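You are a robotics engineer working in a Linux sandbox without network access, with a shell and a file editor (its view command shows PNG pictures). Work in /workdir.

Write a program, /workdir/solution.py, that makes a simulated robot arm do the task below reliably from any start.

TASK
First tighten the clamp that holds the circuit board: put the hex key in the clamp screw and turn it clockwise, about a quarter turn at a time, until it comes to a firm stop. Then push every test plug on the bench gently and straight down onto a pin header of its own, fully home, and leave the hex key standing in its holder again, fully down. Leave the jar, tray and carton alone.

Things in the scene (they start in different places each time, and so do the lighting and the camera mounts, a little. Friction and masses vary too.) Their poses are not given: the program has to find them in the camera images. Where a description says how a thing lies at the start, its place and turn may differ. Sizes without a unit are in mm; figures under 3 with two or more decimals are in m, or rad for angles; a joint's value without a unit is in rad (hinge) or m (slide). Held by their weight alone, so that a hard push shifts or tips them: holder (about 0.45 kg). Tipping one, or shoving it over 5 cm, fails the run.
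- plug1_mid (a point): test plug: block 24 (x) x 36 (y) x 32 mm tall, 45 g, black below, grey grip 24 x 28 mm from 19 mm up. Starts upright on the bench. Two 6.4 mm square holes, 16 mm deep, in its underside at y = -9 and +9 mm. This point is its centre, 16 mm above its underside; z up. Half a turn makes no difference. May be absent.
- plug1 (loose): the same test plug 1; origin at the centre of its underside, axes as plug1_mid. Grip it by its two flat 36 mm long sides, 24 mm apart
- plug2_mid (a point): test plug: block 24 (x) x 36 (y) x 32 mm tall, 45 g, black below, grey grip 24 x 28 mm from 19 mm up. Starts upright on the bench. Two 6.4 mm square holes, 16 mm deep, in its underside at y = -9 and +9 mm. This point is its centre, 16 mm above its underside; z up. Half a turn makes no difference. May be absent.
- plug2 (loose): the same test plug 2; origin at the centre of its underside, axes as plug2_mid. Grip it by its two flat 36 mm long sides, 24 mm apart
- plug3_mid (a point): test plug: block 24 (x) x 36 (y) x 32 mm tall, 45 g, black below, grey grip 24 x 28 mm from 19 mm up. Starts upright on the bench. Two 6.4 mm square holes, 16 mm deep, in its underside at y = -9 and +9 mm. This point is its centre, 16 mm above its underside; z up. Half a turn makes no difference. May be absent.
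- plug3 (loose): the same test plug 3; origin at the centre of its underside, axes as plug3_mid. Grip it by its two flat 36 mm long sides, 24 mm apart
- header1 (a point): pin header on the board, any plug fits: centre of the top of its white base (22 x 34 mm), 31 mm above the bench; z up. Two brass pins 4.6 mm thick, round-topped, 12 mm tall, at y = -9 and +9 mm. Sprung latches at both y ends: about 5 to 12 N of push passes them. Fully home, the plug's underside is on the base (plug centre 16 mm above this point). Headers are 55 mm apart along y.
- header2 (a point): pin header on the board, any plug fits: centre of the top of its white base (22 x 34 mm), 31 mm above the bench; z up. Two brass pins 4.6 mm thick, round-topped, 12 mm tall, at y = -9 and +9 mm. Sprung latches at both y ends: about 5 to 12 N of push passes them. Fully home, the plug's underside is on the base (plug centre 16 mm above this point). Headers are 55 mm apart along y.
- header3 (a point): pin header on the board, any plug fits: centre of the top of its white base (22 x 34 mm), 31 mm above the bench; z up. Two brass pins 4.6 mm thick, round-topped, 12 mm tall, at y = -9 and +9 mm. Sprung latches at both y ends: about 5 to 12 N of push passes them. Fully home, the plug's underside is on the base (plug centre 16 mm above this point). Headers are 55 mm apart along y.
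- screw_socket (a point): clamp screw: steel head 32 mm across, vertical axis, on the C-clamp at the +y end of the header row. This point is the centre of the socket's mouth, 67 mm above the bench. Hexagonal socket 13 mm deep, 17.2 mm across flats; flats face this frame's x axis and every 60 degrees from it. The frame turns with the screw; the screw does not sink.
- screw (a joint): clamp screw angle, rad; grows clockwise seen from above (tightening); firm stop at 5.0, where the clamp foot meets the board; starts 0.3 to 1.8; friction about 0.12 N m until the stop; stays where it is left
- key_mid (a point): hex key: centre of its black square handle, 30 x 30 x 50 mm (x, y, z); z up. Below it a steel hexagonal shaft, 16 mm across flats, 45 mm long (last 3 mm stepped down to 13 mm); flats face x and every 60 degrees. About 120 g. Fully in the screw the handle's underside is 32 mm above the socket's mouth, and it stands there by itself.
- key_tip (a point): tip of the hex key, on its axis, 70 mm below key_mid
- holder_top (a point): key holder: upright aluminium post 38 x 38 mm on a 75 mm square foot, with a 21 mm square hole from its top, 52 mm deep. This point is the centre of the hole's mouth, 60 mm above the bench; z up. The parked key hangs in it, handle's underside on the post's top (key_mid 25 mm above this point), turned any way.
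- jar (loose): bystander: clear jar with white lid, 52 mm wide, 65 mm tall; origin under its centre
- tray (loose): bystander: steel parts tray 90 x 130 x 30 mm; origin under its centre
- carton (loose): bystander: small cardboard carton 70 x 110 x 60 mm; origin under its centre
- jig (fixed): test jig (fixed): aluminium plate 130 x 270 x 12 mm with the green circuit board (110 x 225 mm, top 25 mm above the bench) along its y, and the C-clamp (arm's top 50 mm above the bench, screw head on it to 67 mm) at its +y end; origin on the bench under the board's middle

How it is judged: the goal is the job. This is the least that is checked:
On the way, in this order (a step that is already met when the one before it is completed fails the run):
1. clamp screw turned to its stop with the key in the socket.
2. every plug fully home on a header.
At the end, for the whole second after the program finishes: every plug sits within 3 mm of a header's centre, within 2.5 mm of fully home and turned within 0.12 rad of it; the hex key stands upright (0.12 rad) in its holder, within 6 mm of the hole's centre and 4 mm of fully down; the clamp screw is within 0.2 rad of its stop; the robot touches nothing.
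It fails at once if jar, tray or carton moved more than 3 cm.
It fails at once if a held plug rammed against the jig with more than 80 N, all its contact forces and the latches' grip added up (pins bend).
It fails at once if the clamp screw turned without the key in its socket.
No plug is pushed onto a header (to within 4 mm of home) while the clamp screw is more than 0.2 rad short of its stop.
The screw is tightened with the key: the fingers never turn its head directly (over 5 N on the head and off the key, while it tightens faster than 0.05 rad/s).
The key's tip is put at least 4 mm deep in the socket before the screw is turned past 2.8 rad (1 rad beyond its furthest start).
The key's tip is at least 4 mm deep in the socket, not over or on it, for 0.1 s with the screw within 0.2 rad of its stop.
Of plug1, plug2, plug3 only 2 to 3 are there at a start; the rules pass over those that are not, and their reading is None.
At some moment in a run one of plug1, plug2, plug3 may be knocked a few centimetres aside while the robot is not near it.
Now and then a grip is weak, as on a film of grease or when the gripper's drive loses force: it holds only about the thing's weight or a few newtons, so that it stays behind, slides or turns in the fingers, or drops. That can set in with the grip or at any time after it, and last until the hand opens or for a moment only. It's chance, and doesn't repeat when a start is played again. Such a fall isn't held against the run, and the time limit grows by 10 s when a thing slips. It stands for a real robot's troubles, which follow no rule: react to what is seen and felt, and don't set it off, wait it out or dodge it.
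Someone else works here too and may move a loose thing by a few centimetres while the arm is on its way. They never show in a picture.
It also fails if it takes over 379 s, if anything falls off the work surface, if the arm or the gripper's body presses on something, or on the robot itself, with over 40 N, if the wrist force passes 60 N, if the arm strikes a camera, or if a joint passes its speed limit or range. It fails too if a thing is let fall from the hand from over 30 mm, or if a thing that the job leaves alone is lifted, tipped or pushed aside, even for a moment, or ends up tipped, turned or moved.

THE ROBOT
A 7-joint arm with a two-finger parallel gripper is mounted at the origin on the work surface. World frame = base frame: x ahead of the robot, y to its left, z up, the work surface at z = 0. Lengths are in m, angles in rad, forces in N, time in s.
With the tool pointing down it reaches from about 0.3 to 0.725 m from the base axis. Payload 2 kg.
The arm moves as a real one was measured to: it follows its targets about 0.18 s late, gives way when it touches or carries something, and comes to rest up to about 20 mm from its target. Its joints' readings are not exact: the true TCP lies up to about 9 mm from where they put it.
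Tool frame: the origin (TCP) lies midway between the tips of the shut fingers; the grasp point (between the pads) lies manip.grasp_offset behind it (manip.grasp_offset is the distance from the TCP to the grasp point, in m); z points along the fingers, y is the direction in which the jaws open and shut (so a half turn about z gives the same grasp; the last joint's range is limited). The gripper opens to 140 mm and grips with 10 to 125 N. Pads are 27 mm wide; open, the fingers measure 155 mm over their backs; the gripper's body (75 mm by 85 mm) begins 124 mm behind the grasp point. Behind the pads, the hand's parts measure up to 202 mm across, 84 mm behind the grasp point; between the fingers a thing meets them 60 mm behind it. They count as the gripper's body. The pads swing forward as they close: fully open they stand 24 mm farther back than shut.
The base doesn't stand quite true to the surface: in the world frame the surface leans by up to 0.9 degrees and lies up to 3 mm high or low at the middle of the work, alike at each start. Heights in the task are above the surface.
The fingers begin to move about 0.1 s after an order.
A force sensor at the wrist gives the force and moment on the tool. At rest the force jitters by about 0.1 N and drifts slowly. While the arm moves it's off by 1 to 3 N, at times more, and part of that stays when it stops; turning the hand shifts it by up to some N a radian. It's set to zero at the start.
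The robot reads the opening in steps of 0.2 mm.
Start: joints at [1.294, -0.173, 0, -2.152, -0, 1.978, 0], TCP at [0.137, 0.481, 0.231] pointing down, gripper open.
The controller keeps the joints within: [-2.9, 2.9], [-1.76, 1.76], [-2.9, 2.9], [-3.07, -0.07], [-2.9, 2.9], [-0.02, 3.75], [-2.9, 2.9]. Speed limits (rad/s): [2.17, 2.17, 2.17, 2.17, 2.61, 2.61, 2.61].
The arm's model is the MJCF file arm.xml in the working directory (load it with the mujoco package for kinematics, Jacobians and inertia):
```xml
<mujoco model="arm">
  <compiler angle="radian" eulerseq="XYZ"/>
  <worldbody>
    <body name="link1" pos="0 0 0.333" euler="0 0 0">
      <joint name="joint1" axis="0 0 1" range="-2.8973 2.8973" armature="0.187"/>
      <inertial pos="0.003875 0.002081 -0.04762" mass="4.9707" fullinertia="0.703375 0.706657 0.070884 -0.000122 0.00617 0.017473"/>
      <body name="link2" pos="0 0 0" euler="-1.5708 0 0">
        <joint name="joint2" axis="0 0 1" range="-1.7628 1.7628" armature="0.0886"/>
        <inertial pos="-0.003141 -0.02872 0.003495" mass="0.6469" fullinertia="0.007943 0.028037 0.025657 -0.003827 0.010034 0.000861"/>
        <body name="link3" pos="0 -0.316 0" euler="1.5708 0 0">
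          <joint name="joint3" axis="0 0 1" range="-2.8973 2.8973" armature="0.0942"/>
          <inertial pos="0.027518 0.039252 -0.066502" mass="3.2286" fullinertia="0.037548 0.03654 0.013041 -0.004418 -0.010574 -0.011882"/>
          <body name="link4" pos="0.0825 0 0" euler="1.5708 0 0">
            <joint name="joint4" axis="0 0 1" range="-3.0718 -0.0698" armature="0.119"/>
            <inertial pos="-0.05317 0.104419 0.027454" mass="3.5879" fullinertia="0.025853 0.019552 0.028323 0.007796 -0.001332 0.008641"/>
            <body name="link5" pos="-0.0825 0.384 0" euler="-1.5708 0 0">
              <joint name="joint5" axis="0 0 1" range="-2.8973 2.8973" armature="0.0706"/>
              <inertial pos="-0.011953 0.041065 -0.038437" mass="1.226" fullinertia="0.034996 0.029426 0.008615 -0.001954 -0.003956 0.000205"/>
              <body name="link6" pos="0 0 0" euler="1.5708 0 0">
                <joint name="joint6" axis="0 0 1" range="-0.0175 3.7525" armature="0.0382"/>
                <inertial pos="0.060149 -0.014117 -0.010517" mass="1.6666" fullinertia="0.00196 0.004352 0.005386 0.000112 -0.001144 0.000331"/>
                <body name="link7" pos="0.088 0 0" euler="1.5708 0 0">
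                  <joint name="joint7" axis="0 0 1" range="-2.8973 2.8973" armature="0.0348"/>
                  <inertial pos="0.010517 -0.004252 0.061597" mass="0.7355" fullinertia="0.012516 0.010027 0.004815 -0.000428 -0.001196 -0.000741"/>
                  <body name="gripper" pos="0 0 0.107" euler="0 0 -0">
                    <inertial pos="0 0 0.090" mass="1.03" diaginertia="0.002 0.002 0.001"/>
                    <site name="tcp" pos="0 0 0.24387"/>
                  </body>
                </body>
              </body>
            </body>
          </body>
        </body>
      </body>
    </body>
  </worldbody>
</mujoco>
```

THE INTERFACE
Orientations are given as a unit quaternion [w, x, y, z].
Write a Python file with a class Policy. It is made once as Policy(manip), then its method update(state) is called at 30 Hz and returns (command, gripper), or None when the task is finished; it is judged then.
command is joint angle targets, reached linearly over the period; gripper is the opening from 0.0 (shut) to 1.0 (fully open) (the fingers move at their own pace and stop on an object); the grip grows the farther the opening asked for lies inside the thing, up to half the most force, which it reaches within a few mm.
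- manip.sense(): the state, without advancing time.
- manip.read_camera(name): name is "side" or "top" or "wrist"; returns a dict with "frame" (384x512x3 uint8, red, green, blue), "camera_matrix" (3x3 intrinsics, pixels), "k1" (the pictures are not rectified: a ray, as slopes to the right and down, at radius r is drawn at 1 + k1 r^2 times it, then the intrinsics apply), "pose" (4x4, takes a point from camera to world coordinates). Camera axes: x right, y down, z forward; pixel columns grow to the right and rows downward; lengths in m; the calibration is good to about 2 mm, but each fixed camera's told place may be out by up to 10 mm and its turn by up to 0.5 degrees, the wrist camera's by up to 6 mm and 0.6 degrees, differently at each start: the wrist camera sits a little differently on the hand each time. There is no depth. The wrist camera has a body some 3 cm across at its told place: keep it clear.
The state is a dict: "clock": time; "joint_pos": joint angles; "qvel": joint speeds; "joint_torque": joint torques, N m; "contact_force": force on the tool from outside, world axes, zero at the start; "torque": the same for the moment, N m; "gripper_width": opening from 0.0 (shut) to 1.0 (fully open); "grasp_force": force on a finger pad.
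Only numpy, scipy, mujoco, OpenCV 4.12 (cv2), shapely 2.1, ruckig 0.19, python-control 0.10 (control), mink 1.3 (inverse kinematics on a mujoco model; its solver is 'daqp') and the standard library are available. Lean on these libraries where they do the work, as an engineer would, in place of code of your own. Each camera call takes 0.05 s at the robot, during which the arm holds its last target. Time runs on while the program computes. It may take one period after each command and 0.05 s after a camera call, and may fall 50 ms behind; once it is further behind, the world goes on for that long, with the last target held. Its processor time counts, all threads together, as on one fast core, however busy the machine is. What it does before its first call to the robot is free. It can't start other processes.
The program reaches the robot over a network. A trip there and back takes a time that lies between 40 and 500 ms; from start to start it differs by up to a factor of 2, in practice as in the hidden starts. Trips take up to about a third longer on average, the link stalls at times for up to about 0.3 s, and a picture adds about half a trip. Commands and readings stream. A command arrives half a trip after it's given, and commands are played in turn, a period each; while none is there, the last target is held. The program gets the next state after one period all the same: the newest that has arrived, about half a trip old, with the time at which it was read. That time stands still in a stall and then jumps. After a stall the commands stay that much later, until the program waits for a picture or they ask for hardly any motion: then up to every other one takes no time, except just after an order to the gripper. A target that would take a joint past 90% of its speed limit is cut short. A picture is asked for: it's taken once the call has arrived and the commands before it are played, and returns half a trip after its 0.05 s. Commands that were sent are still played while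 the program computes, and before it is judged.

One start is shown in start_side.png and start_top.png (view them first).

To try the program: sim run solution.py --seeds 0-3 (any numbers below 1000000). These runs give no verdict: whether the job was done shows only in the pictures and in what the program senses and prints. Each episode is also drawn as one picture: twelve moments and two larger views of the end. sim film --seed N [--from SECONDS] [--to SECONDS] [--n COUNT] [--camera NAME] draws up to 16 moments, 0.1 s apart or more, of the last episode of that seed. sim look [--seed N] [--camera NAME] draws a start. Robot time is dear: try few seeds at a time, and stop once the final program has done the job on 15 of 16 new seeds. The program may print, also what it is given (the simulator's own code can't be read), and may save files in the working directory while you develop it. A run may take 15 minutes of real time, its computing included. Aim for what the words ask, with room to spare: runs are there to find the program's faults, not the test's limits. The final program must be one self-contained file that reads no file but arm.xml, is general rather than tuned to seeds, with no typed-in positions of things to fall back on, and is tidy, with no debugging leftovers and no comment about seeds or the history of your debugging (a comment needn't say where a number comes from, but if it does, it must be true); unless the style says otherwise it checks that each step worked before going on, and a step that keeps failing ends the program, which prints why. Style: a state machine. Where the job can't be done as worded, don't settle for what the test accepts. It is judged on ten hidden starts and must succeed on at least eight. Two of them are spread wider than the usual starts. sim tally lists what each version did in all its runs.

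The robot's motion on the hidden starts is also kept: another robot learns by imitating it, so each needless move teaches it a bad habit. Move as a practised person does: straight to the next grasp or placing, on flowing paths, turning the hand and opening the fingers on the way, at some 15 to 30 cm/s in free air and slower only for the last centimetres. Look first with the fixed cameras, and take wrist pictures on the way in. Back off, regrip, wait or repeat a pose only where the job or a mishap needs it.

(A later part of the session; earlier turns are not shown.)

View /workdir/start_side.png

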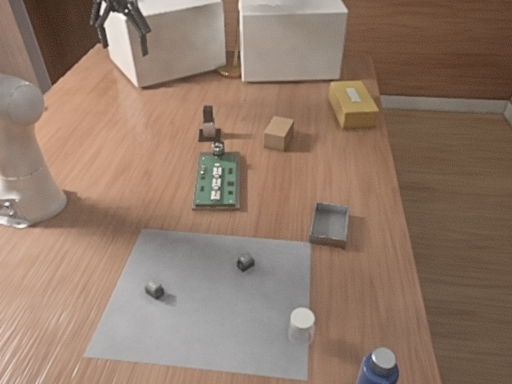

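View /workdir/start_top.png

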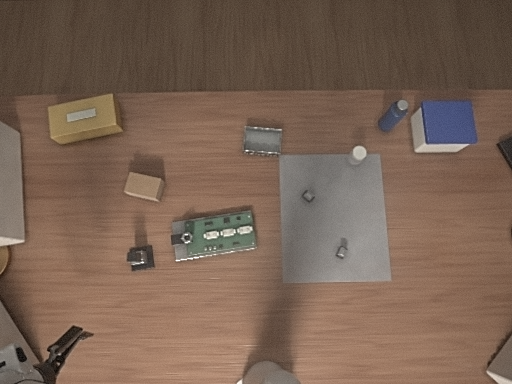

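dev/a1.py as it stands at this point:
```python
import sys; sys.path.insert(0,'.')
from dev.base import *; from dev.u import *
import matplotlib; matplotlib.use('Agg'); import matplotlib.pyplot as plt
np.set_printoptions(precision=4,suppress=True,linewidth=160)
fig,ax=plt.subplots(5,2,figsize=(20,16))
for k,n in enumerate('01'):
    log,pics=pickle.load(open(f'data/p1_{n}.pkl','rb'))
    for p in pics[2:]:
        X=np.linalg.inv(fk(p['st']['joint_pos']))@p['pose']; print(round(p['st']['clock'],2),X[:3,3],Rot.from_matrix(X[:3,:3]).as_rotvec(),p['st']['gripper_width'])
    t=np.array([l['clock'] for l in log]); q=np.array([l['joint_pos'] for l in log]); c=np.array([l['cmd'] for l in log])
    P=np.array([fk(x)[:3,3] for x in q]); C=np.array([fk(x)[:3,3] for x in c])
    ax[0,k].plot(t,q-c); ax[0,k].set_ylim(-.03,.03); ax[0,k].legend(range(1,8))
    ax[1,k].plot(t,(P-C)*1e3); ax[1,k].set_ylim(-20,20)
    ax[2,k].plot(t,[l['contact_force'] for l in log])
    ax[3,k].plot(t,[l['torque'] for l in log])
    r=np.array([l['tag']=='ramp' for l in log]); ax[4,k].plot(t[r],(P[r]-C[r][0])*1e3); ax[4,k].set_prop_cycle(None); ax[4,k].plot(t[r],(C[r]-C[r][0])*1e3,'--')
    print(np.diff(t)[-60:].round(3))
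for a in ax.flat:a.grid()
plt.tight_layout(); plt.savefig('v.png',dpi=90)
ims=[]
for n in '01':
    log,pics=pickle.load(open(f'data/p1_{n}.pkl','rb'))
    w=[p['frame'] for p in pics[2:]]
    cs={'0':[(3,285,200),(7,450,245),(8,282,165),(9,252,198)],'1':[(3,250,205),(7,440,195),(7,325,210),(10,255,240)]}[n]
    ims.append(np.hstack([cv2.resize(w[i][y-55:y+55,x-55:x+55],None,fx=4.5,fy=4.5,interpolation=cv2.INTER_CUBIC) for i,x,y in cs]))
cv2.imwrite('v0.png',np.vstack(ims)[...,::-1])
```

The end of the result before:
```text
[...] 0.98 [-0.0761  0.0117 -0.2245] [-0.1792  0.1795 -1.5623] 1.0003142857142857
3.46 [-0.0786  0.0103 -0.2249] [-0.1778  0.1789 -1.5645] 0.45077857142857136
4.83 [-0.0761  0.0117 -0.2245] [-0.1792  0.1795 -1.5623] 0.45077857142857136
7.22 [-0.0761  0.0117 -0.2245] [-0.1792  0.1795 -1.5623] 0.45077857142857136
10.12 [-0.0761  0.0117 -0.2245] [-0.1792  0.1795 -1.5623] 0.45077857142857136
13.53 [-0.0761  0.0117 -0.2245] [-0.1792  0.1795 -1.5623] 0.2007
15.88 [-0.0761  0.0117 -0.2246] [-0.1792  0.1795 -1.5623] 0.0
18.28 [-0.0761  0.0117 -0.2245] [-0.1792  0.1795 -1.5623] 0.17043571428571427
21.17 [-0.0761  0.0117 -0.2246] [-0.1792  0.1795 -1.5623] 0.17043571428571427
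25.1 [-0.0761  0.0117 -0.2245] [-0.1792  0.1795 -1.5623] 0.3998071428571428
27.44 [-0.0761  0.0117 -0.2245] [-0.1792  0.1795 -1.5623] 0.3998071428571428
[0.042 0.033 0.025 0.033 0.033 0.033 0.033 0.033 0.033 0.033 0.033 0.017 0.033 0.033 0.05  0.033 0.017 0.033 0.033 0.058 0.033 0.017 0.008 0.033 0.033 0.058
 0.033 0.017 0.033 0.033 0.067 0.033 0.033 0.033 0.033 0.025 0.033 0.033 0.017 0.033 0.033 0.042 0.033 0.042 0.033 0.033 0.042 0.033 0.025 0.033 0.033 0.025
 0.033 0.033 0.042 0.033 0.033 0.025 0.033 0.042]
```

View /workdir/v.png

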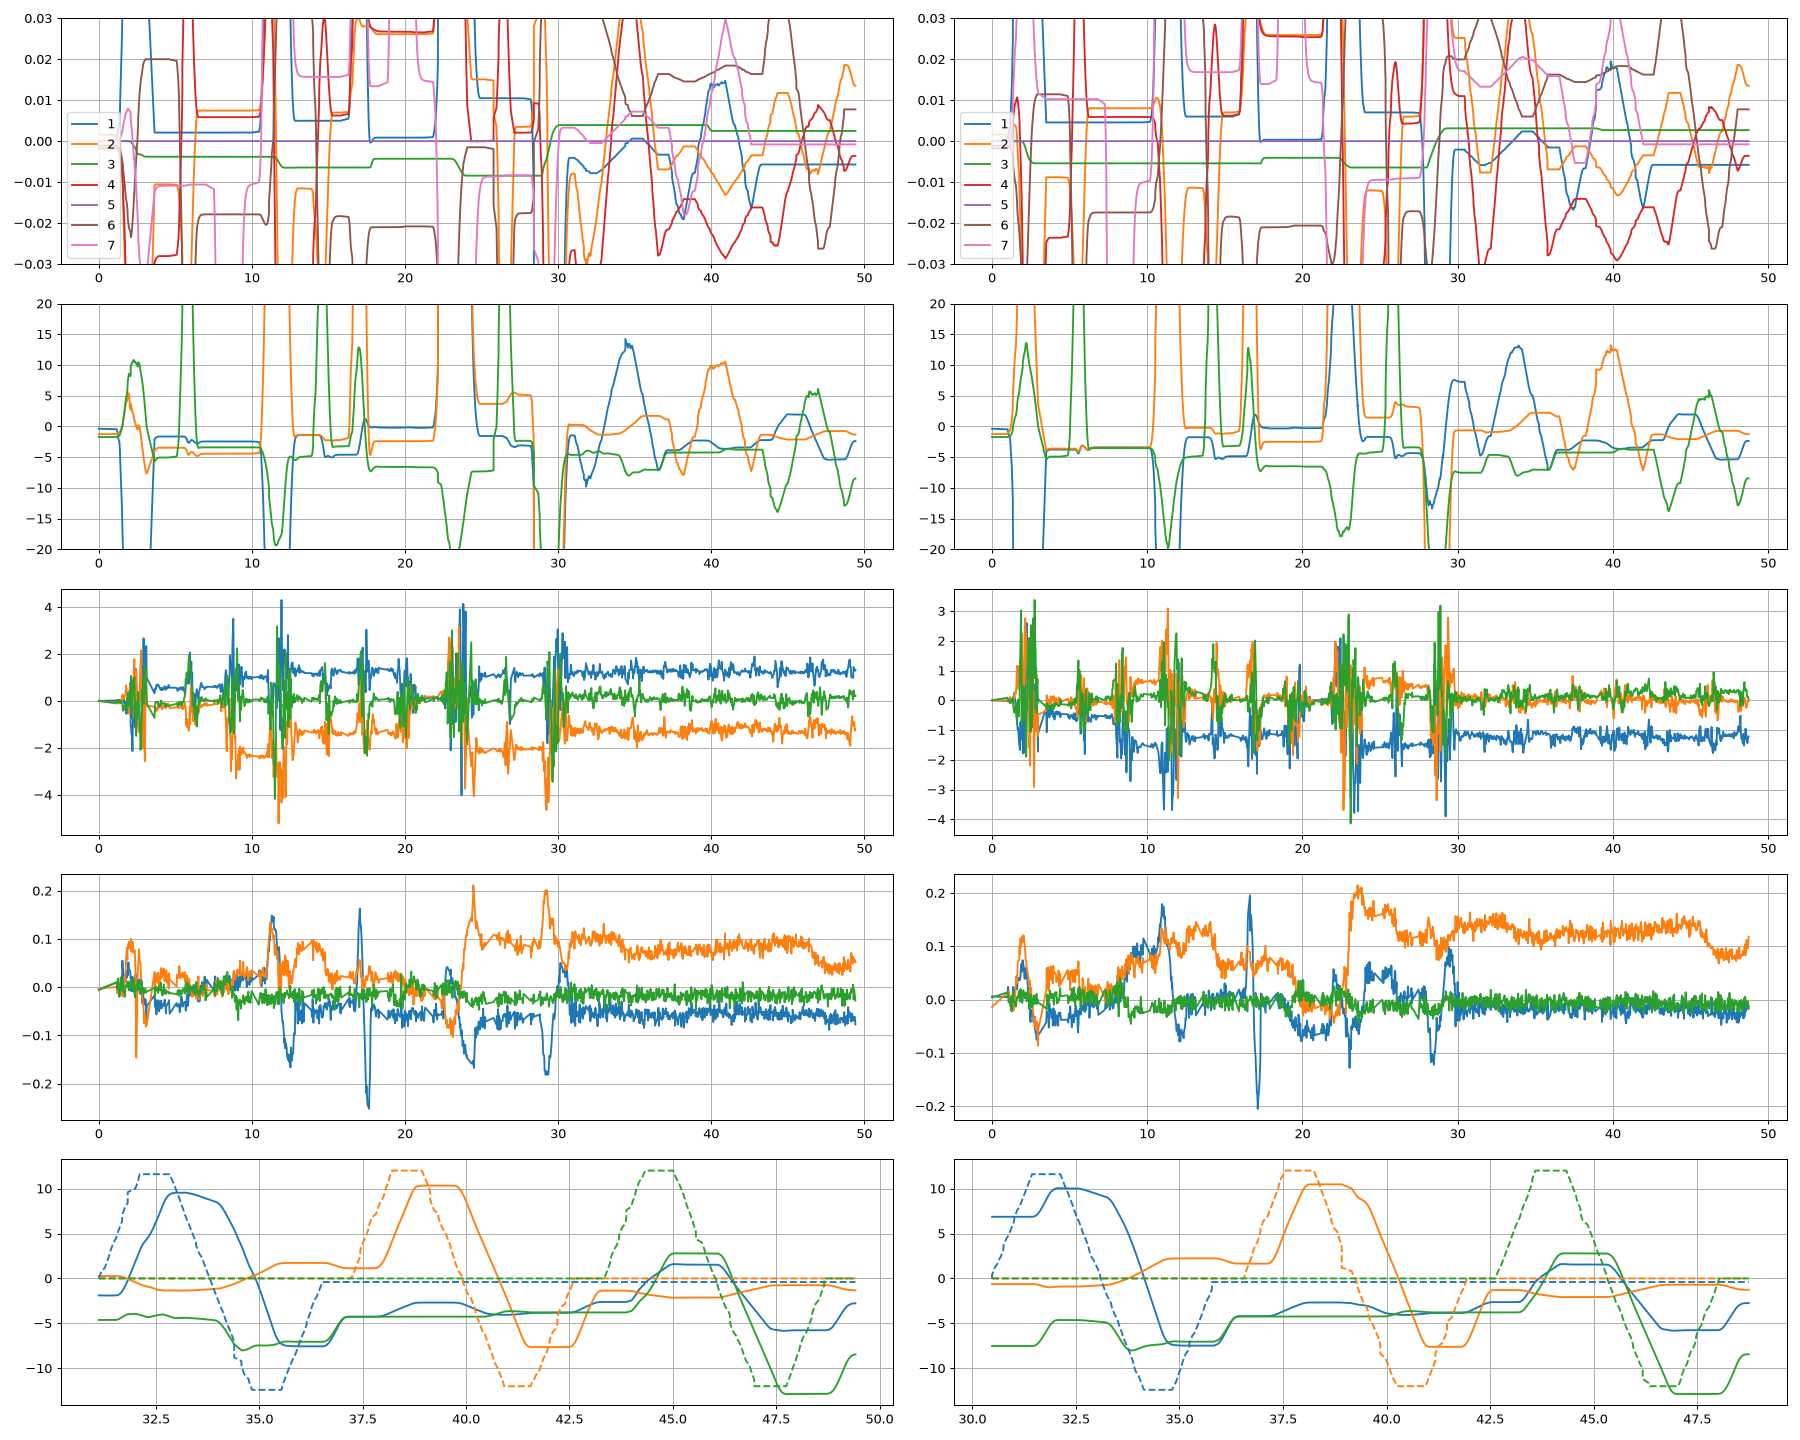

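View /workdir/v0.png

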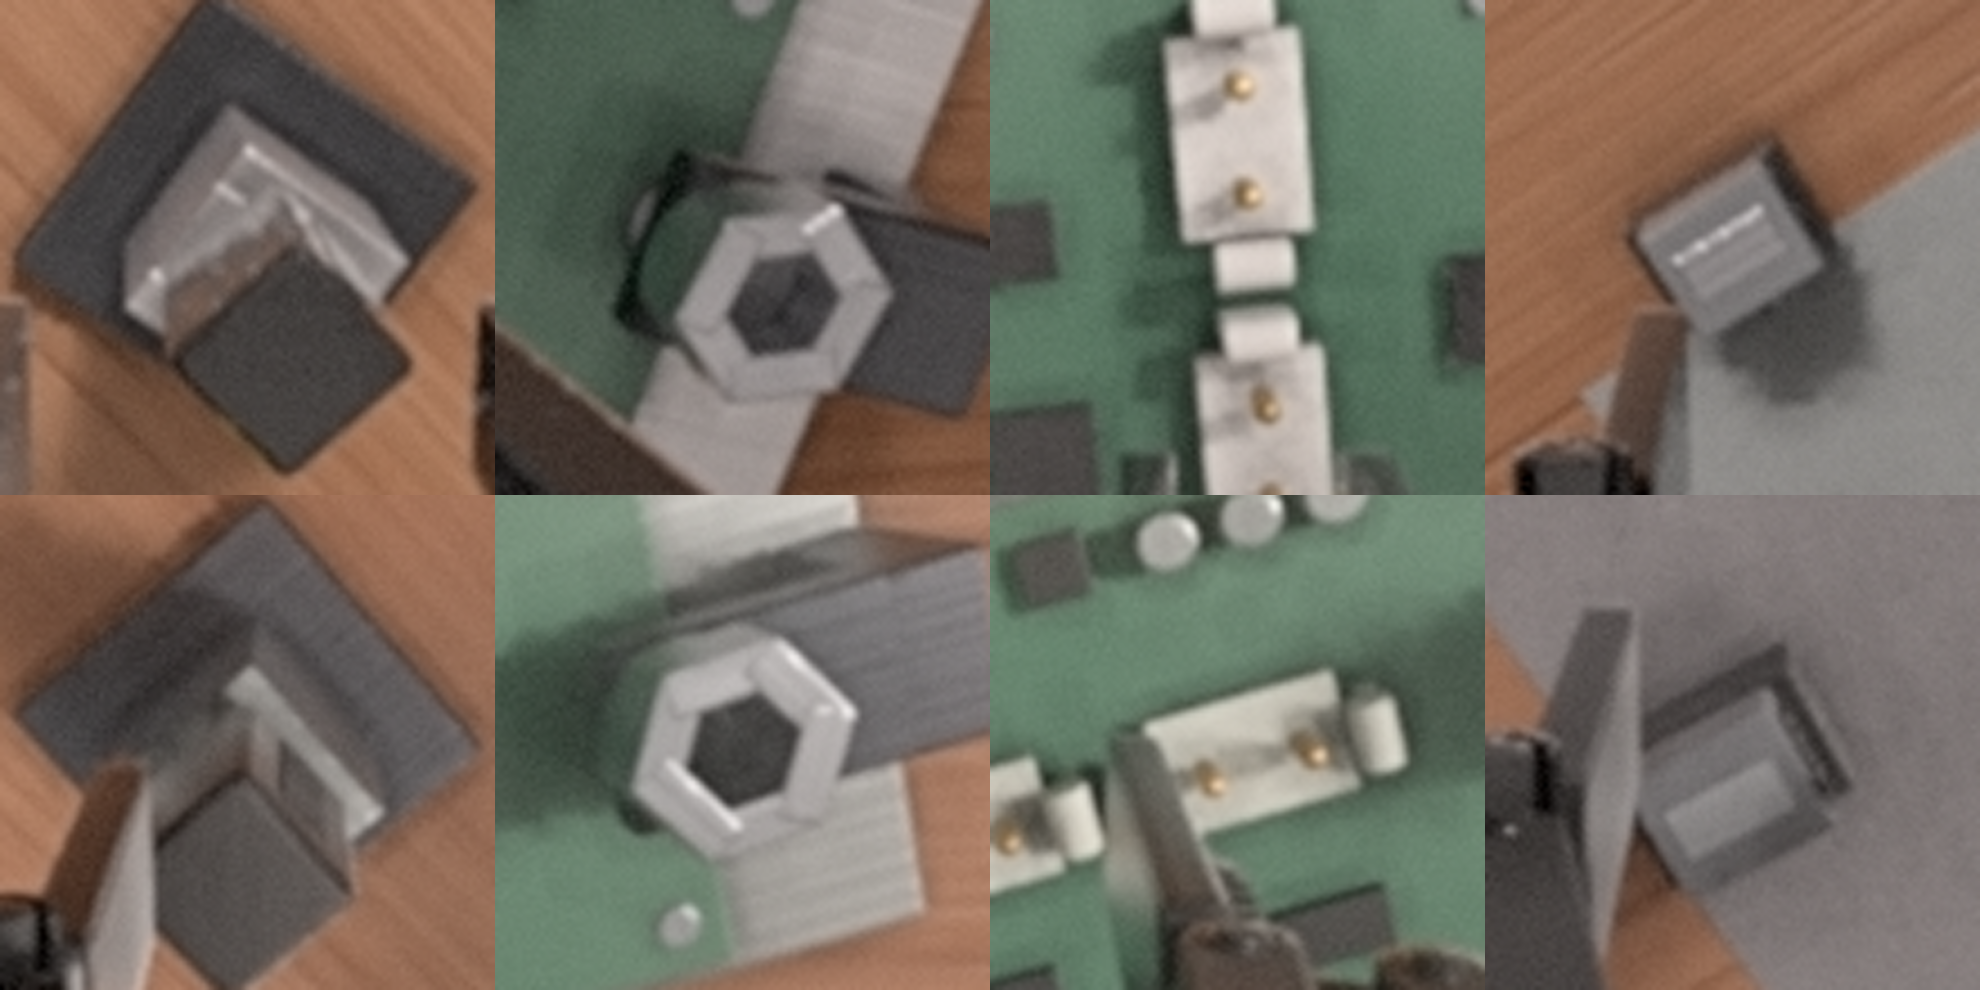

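```bash
cd /workdir; cat > dev/a2.py <<'E'
import sys; sys.path.insert(0,'.')
from dev.base import *; from dev.u import *
import matplotlib; matplotlib.use('Agg'); import matplotlib.pyplot as plt
np.set_printoptions(precision=3,suppress=True,linewidth=160)
def grav(q):
    D.qpos[:]=q; D.qvel[:]=0; mujoco.mj_forward(M,D); return D.qfrc_bias.copy()
def jf(q):
    fk(q); J=np.zeros((6,7)); mujoco.mj_jacBody(M,D,J[:3],J[3:],M.body('gripper').id); return J
fig,ax=plt.subplots(7,2,figsize=(20,18))
for k,n in enumerate('01'):
    log,pics=pickle.load(open(f'data/p1_{n}.pkl','rb'))
    t=np.array([l['clock'] for l in log]); q=np.array([l['joint_pos'] for l in log]); c=np.array([l['cmd'] for l in log]); tau=np.array([l['joint_torque'] for l in log])
    tg=tau-np.array([grav(x) for x in q])
    sh=8
    c=np.vstack([np.tile(c[0],(sh,1)),c[:-sh]])
    pr=np.array([(np.diag([40,30,50,25,35,25,10])+jf(a).T@np.diag([400,400,400,15,15,15])@jf(a))@(b-a) for a,b in zip(q,c)])
    for j in range(7):
        ax[j,k].plot(t,tg[:,j]); ax[j,k].plot(t,pr[:,j]); ax[j,k].plot(t,np.clip(np.gradient(q[:,j])*300,-1,1),'k',lw=.5); ax[j,k].set_ylim(-4,4) if j<4 else ax[j,k].set_ylim(-1.5,1.5);ax[j,k].grid()
plt.tight_layout(); plt.savefig('v.png',dpi=90)
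E
python dev/a2.py
```

View /workdir/v.png

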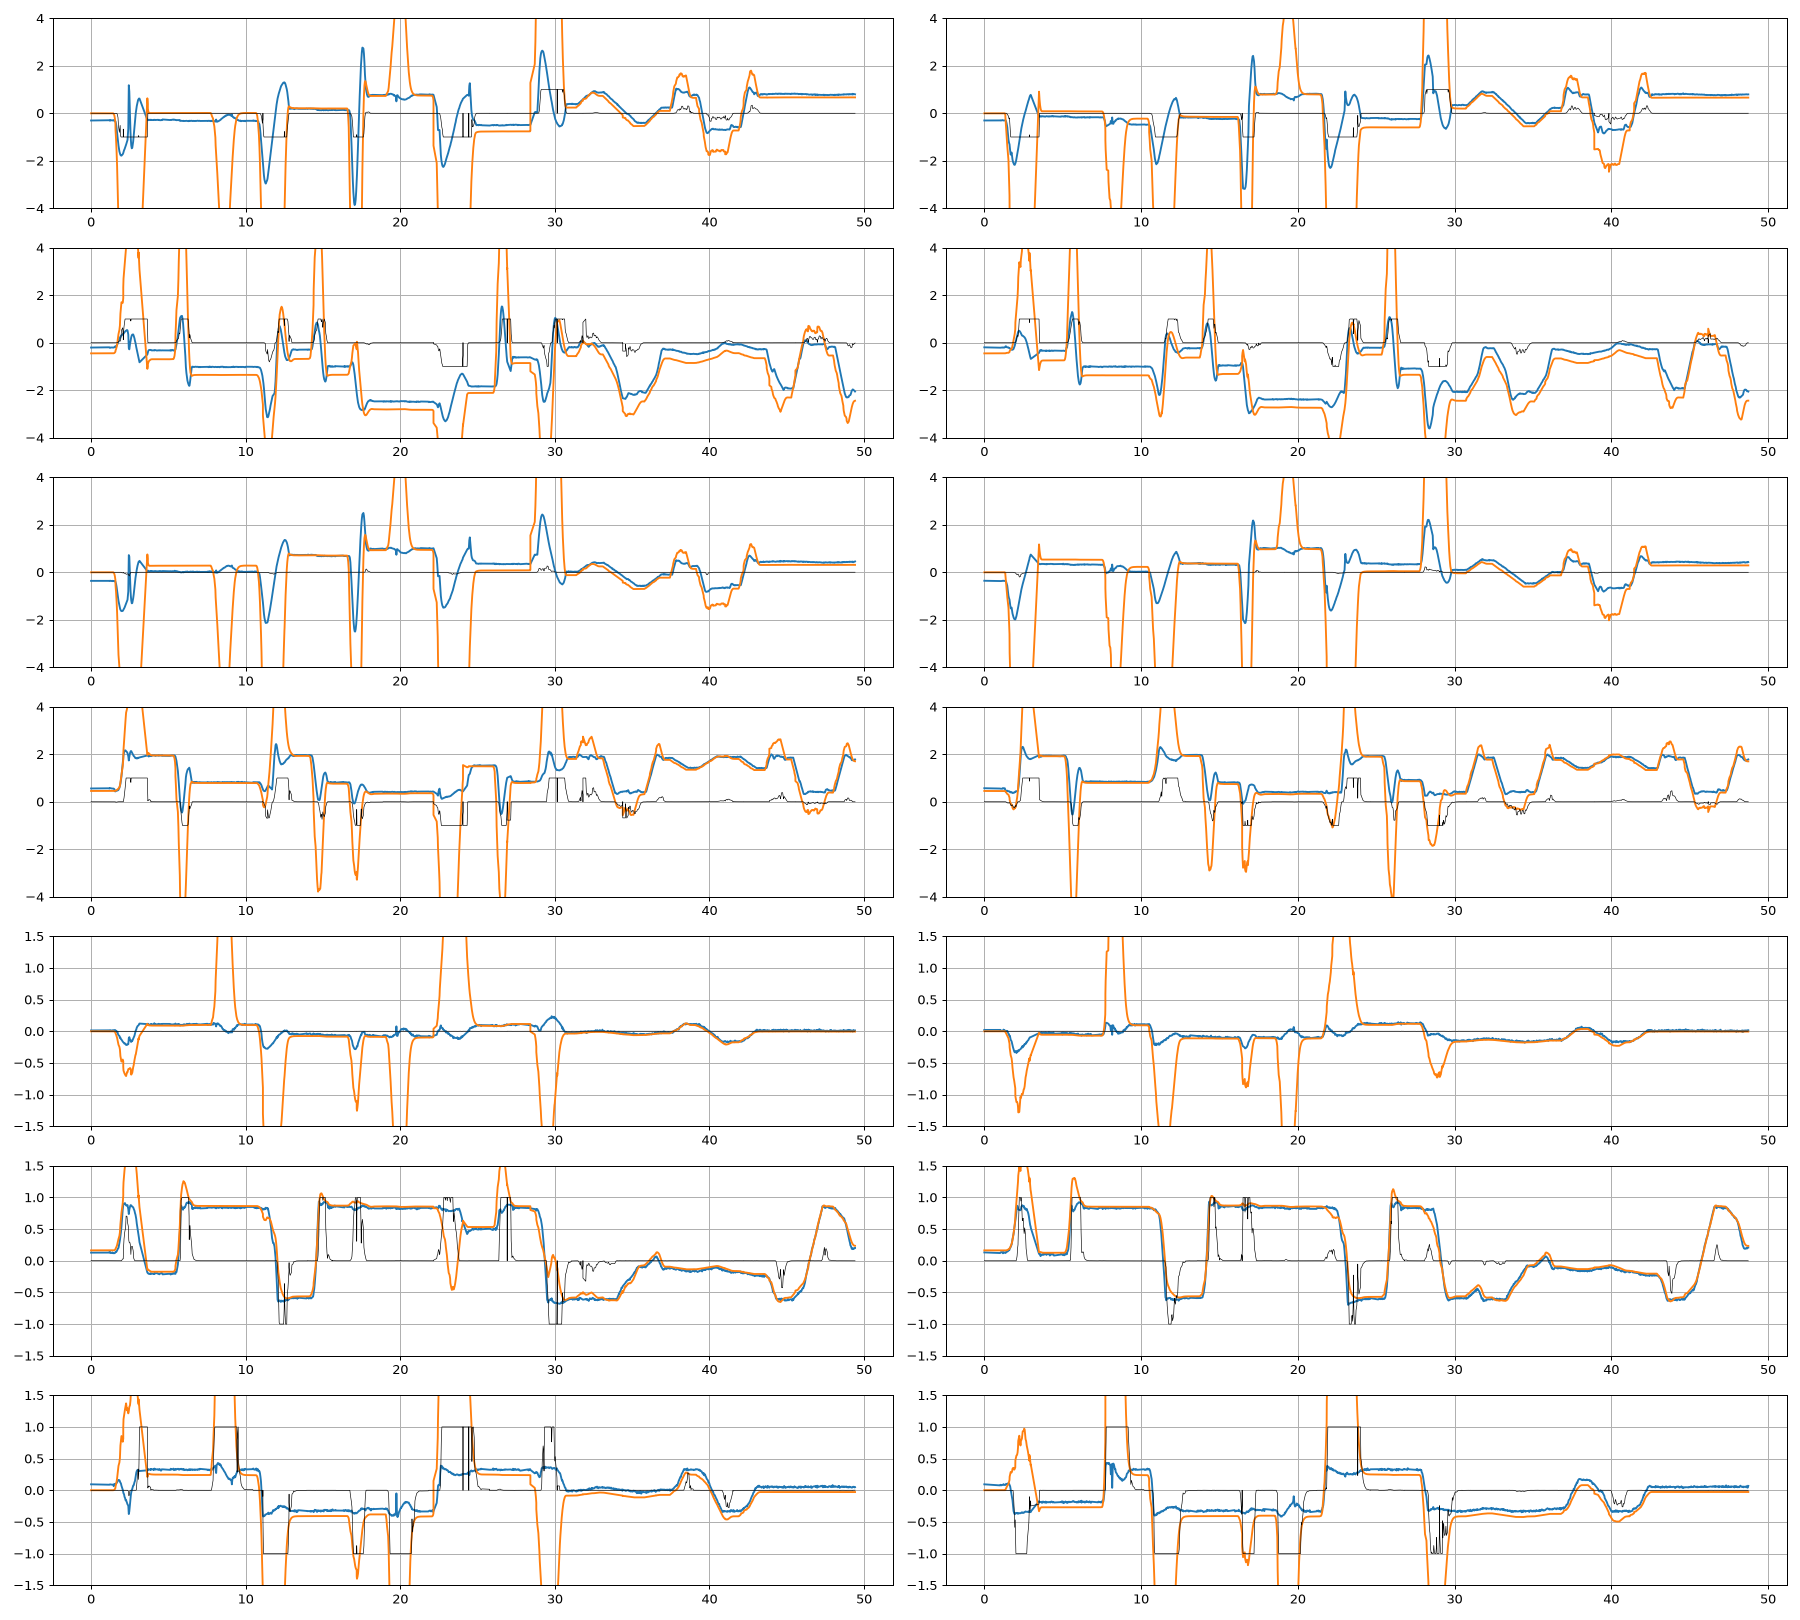

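```bash
cd /workdir; cat > dev/a3.py <<'E'
import sys; sys.path.insert(0,'.')
from dev.base import *; from dev.u import *
import matplotlib; matplotlib.use('Agg'); import matplotlib.pyplot as plt
from scipy.interpolate import UnivariateSpline
from scipy.signal import savgol_filter
np.set_printoptions(precision=3,suppress=True,linewidth=160)
def inv(q,v,a):
    D.qpos[:]=q; D.qvel[:]=v; mujoco.mj_forward(M,D); r=np.zeros(7); mujoco.mj_mulM(M,D,r,a); return D.qfrc_bias+r
def jf(q):
    fk(q); J=np.zeros((6,7)); mujoco.mj_jacBody(M,D,J[:3],J[3:],M.body('gripper').id); return J
Kf=lambda a:np.diag([40,30,50,25,35,25,10])+jf(a).T@np.diag([400,400,400,15,15,15])@jf(a)
fig,ax=plt.subplots(7,2,figsize=(20,18))
for k,n in enumerate('01'):
    log,pics=pickle.load(open(f'data/p1_{n}.pkl','rb'))
    t=np.array([l['clock'] for l in log]); q=np.array([l['joint_pos'] for l in log]); c=np.array([l['cmd'] for l in log]); tau=np.array([l['joint_torque'] for l in log])
    for p in pics[2:]:
        i=np.searchsorted(t,p['st']['clock'])-1
        if i<1: continue
        a=p['st']['joint_pos']; z=np.zeros(7)
        if k==0:print(a, Kf(a)@(c[i]-a)-(p['st']['joint_torque']-inv(a,z,z)), jac(a)[2])
    tu,iu=np.unique(t,return_index=True); from scipy.interpolate import CubicSpline
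    tt=np.arange(2,tu[-1],1/60); Q=CubicSpline(tu,q[iu])(tt); V=savgol_filter(Q,11,3,1,1/60,axis=0); A=savgol_filter(Q,11,3,2,1/60,axis=0)
    T=CubicSpline(tu,tau[iu])(tt); ok=np.diff(tu)[np.clip(np.searchsorted(tu,tt)-1,0,len(tu)-2)]<.1
    r=T-np.array([inv(*x) for x in zip(Q,V,A)])
    for j in range(7):
        ax[j,0].scatter(np.arcsinh(V[ok,j]/.01),r[ok,j],s=3,c=tt[ok]); ax[j,1].plot(tt,r[:,j]); ax[j,1].plot(tt,np.clip(V[:,j]*50,-1,1),'k',lw=.4)
for a in ax.flat:a.grid()
plt.tight_layout(); plt.savefig('v.png',dpi=90)
E
python dev/a3.py
```

View /workdir/v.png

```text
[ 0.839  0.174 -0.004 -1.826 -0.     2.001  0.024] [ 0.241 -0.255  0.195  0.274 -0.007  0.095 -0.016] [ 0.    -0.608 -0.     0.472 -0.     0.088  0.   ]
[ 0.839  0.175 -0.004 -1.823  0.     2.001  0.026] [ 0.287 -0.368  0.235  0.009 -0.02   0.034 -0.069] [ 0.    -0.609 -0.     0.473 -0.     0.089  0.   ]
[ 0.839  0.248 -0.004 -1.885 -0.     2.114  0.027] [ 0.34  -0.34   0.252 -0.032 -0.016  0.022 -0.076] [ 0.    -0.608 -0.001  0.45  -0.     0.081  0.   ]
[ 0.839  0.248 -0.004 -1.885 -0.     2.114  1.427] [ 0.332 -0.333  0.261 -0.035 -0.004  0.036 -0.087] [ 0.    -0.608 -0.001  0.45  -0.     0.081 -0.   ]
[ 0.22   0.336 -0.006 -1.702 -0.     2.047  0.231] [ 0.021 -0.382 -0.021 -0.047 -0.03   0.022 -0.077] [ 0.    -0.653 -0.001  0.471 -0.001  0.091  0.   ]
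[ 0.22   0.4   -0.006 -1.726 -0.     2.108  0.231] [ 0.046 -0.356  0.005 -0.059 -0.028  0.018 -0.088] [ 0.    -0.65  -0.002  0.451 -0.001  0.081 -0.   ]
[ 0.016  0.399 -0.004 -1.793 -0.     2.171  0.029] [-0.03  -0.352 -0.055 -0.081 -0.016  0.031 -0.098] [ 0.    -0.64  -0.001  0.441 -0.     0.081  0.   ]
[ 0.016  0.399 -0.004 -1.793 -0.     2.171 -1.17 ] [-0.034 -0.347 -0.051 -0.069 -0.016  0.023 -0.081] [ 0.    -0.64  -0.001  0.441 -0.     0.081  0.   ]
[-0.856 -0.103 -0.008 -2.393 -0.     2.273 -0.275] [-0.276 -0.253 -0.282 -0.04  -0.011  0.026 -0.085] [-0.    -0.475  0.     0.425  0.     0.082  0.   ]
[-0.856 -0.007 -0.008 -2.445 -0.     2.419 -0.275] [-0.274 -0.247 -0.265 -0.063  0.004  0.025 -0.081] [-0.    -0.473  0.     0.393  0.     0.081  0.   ]
```

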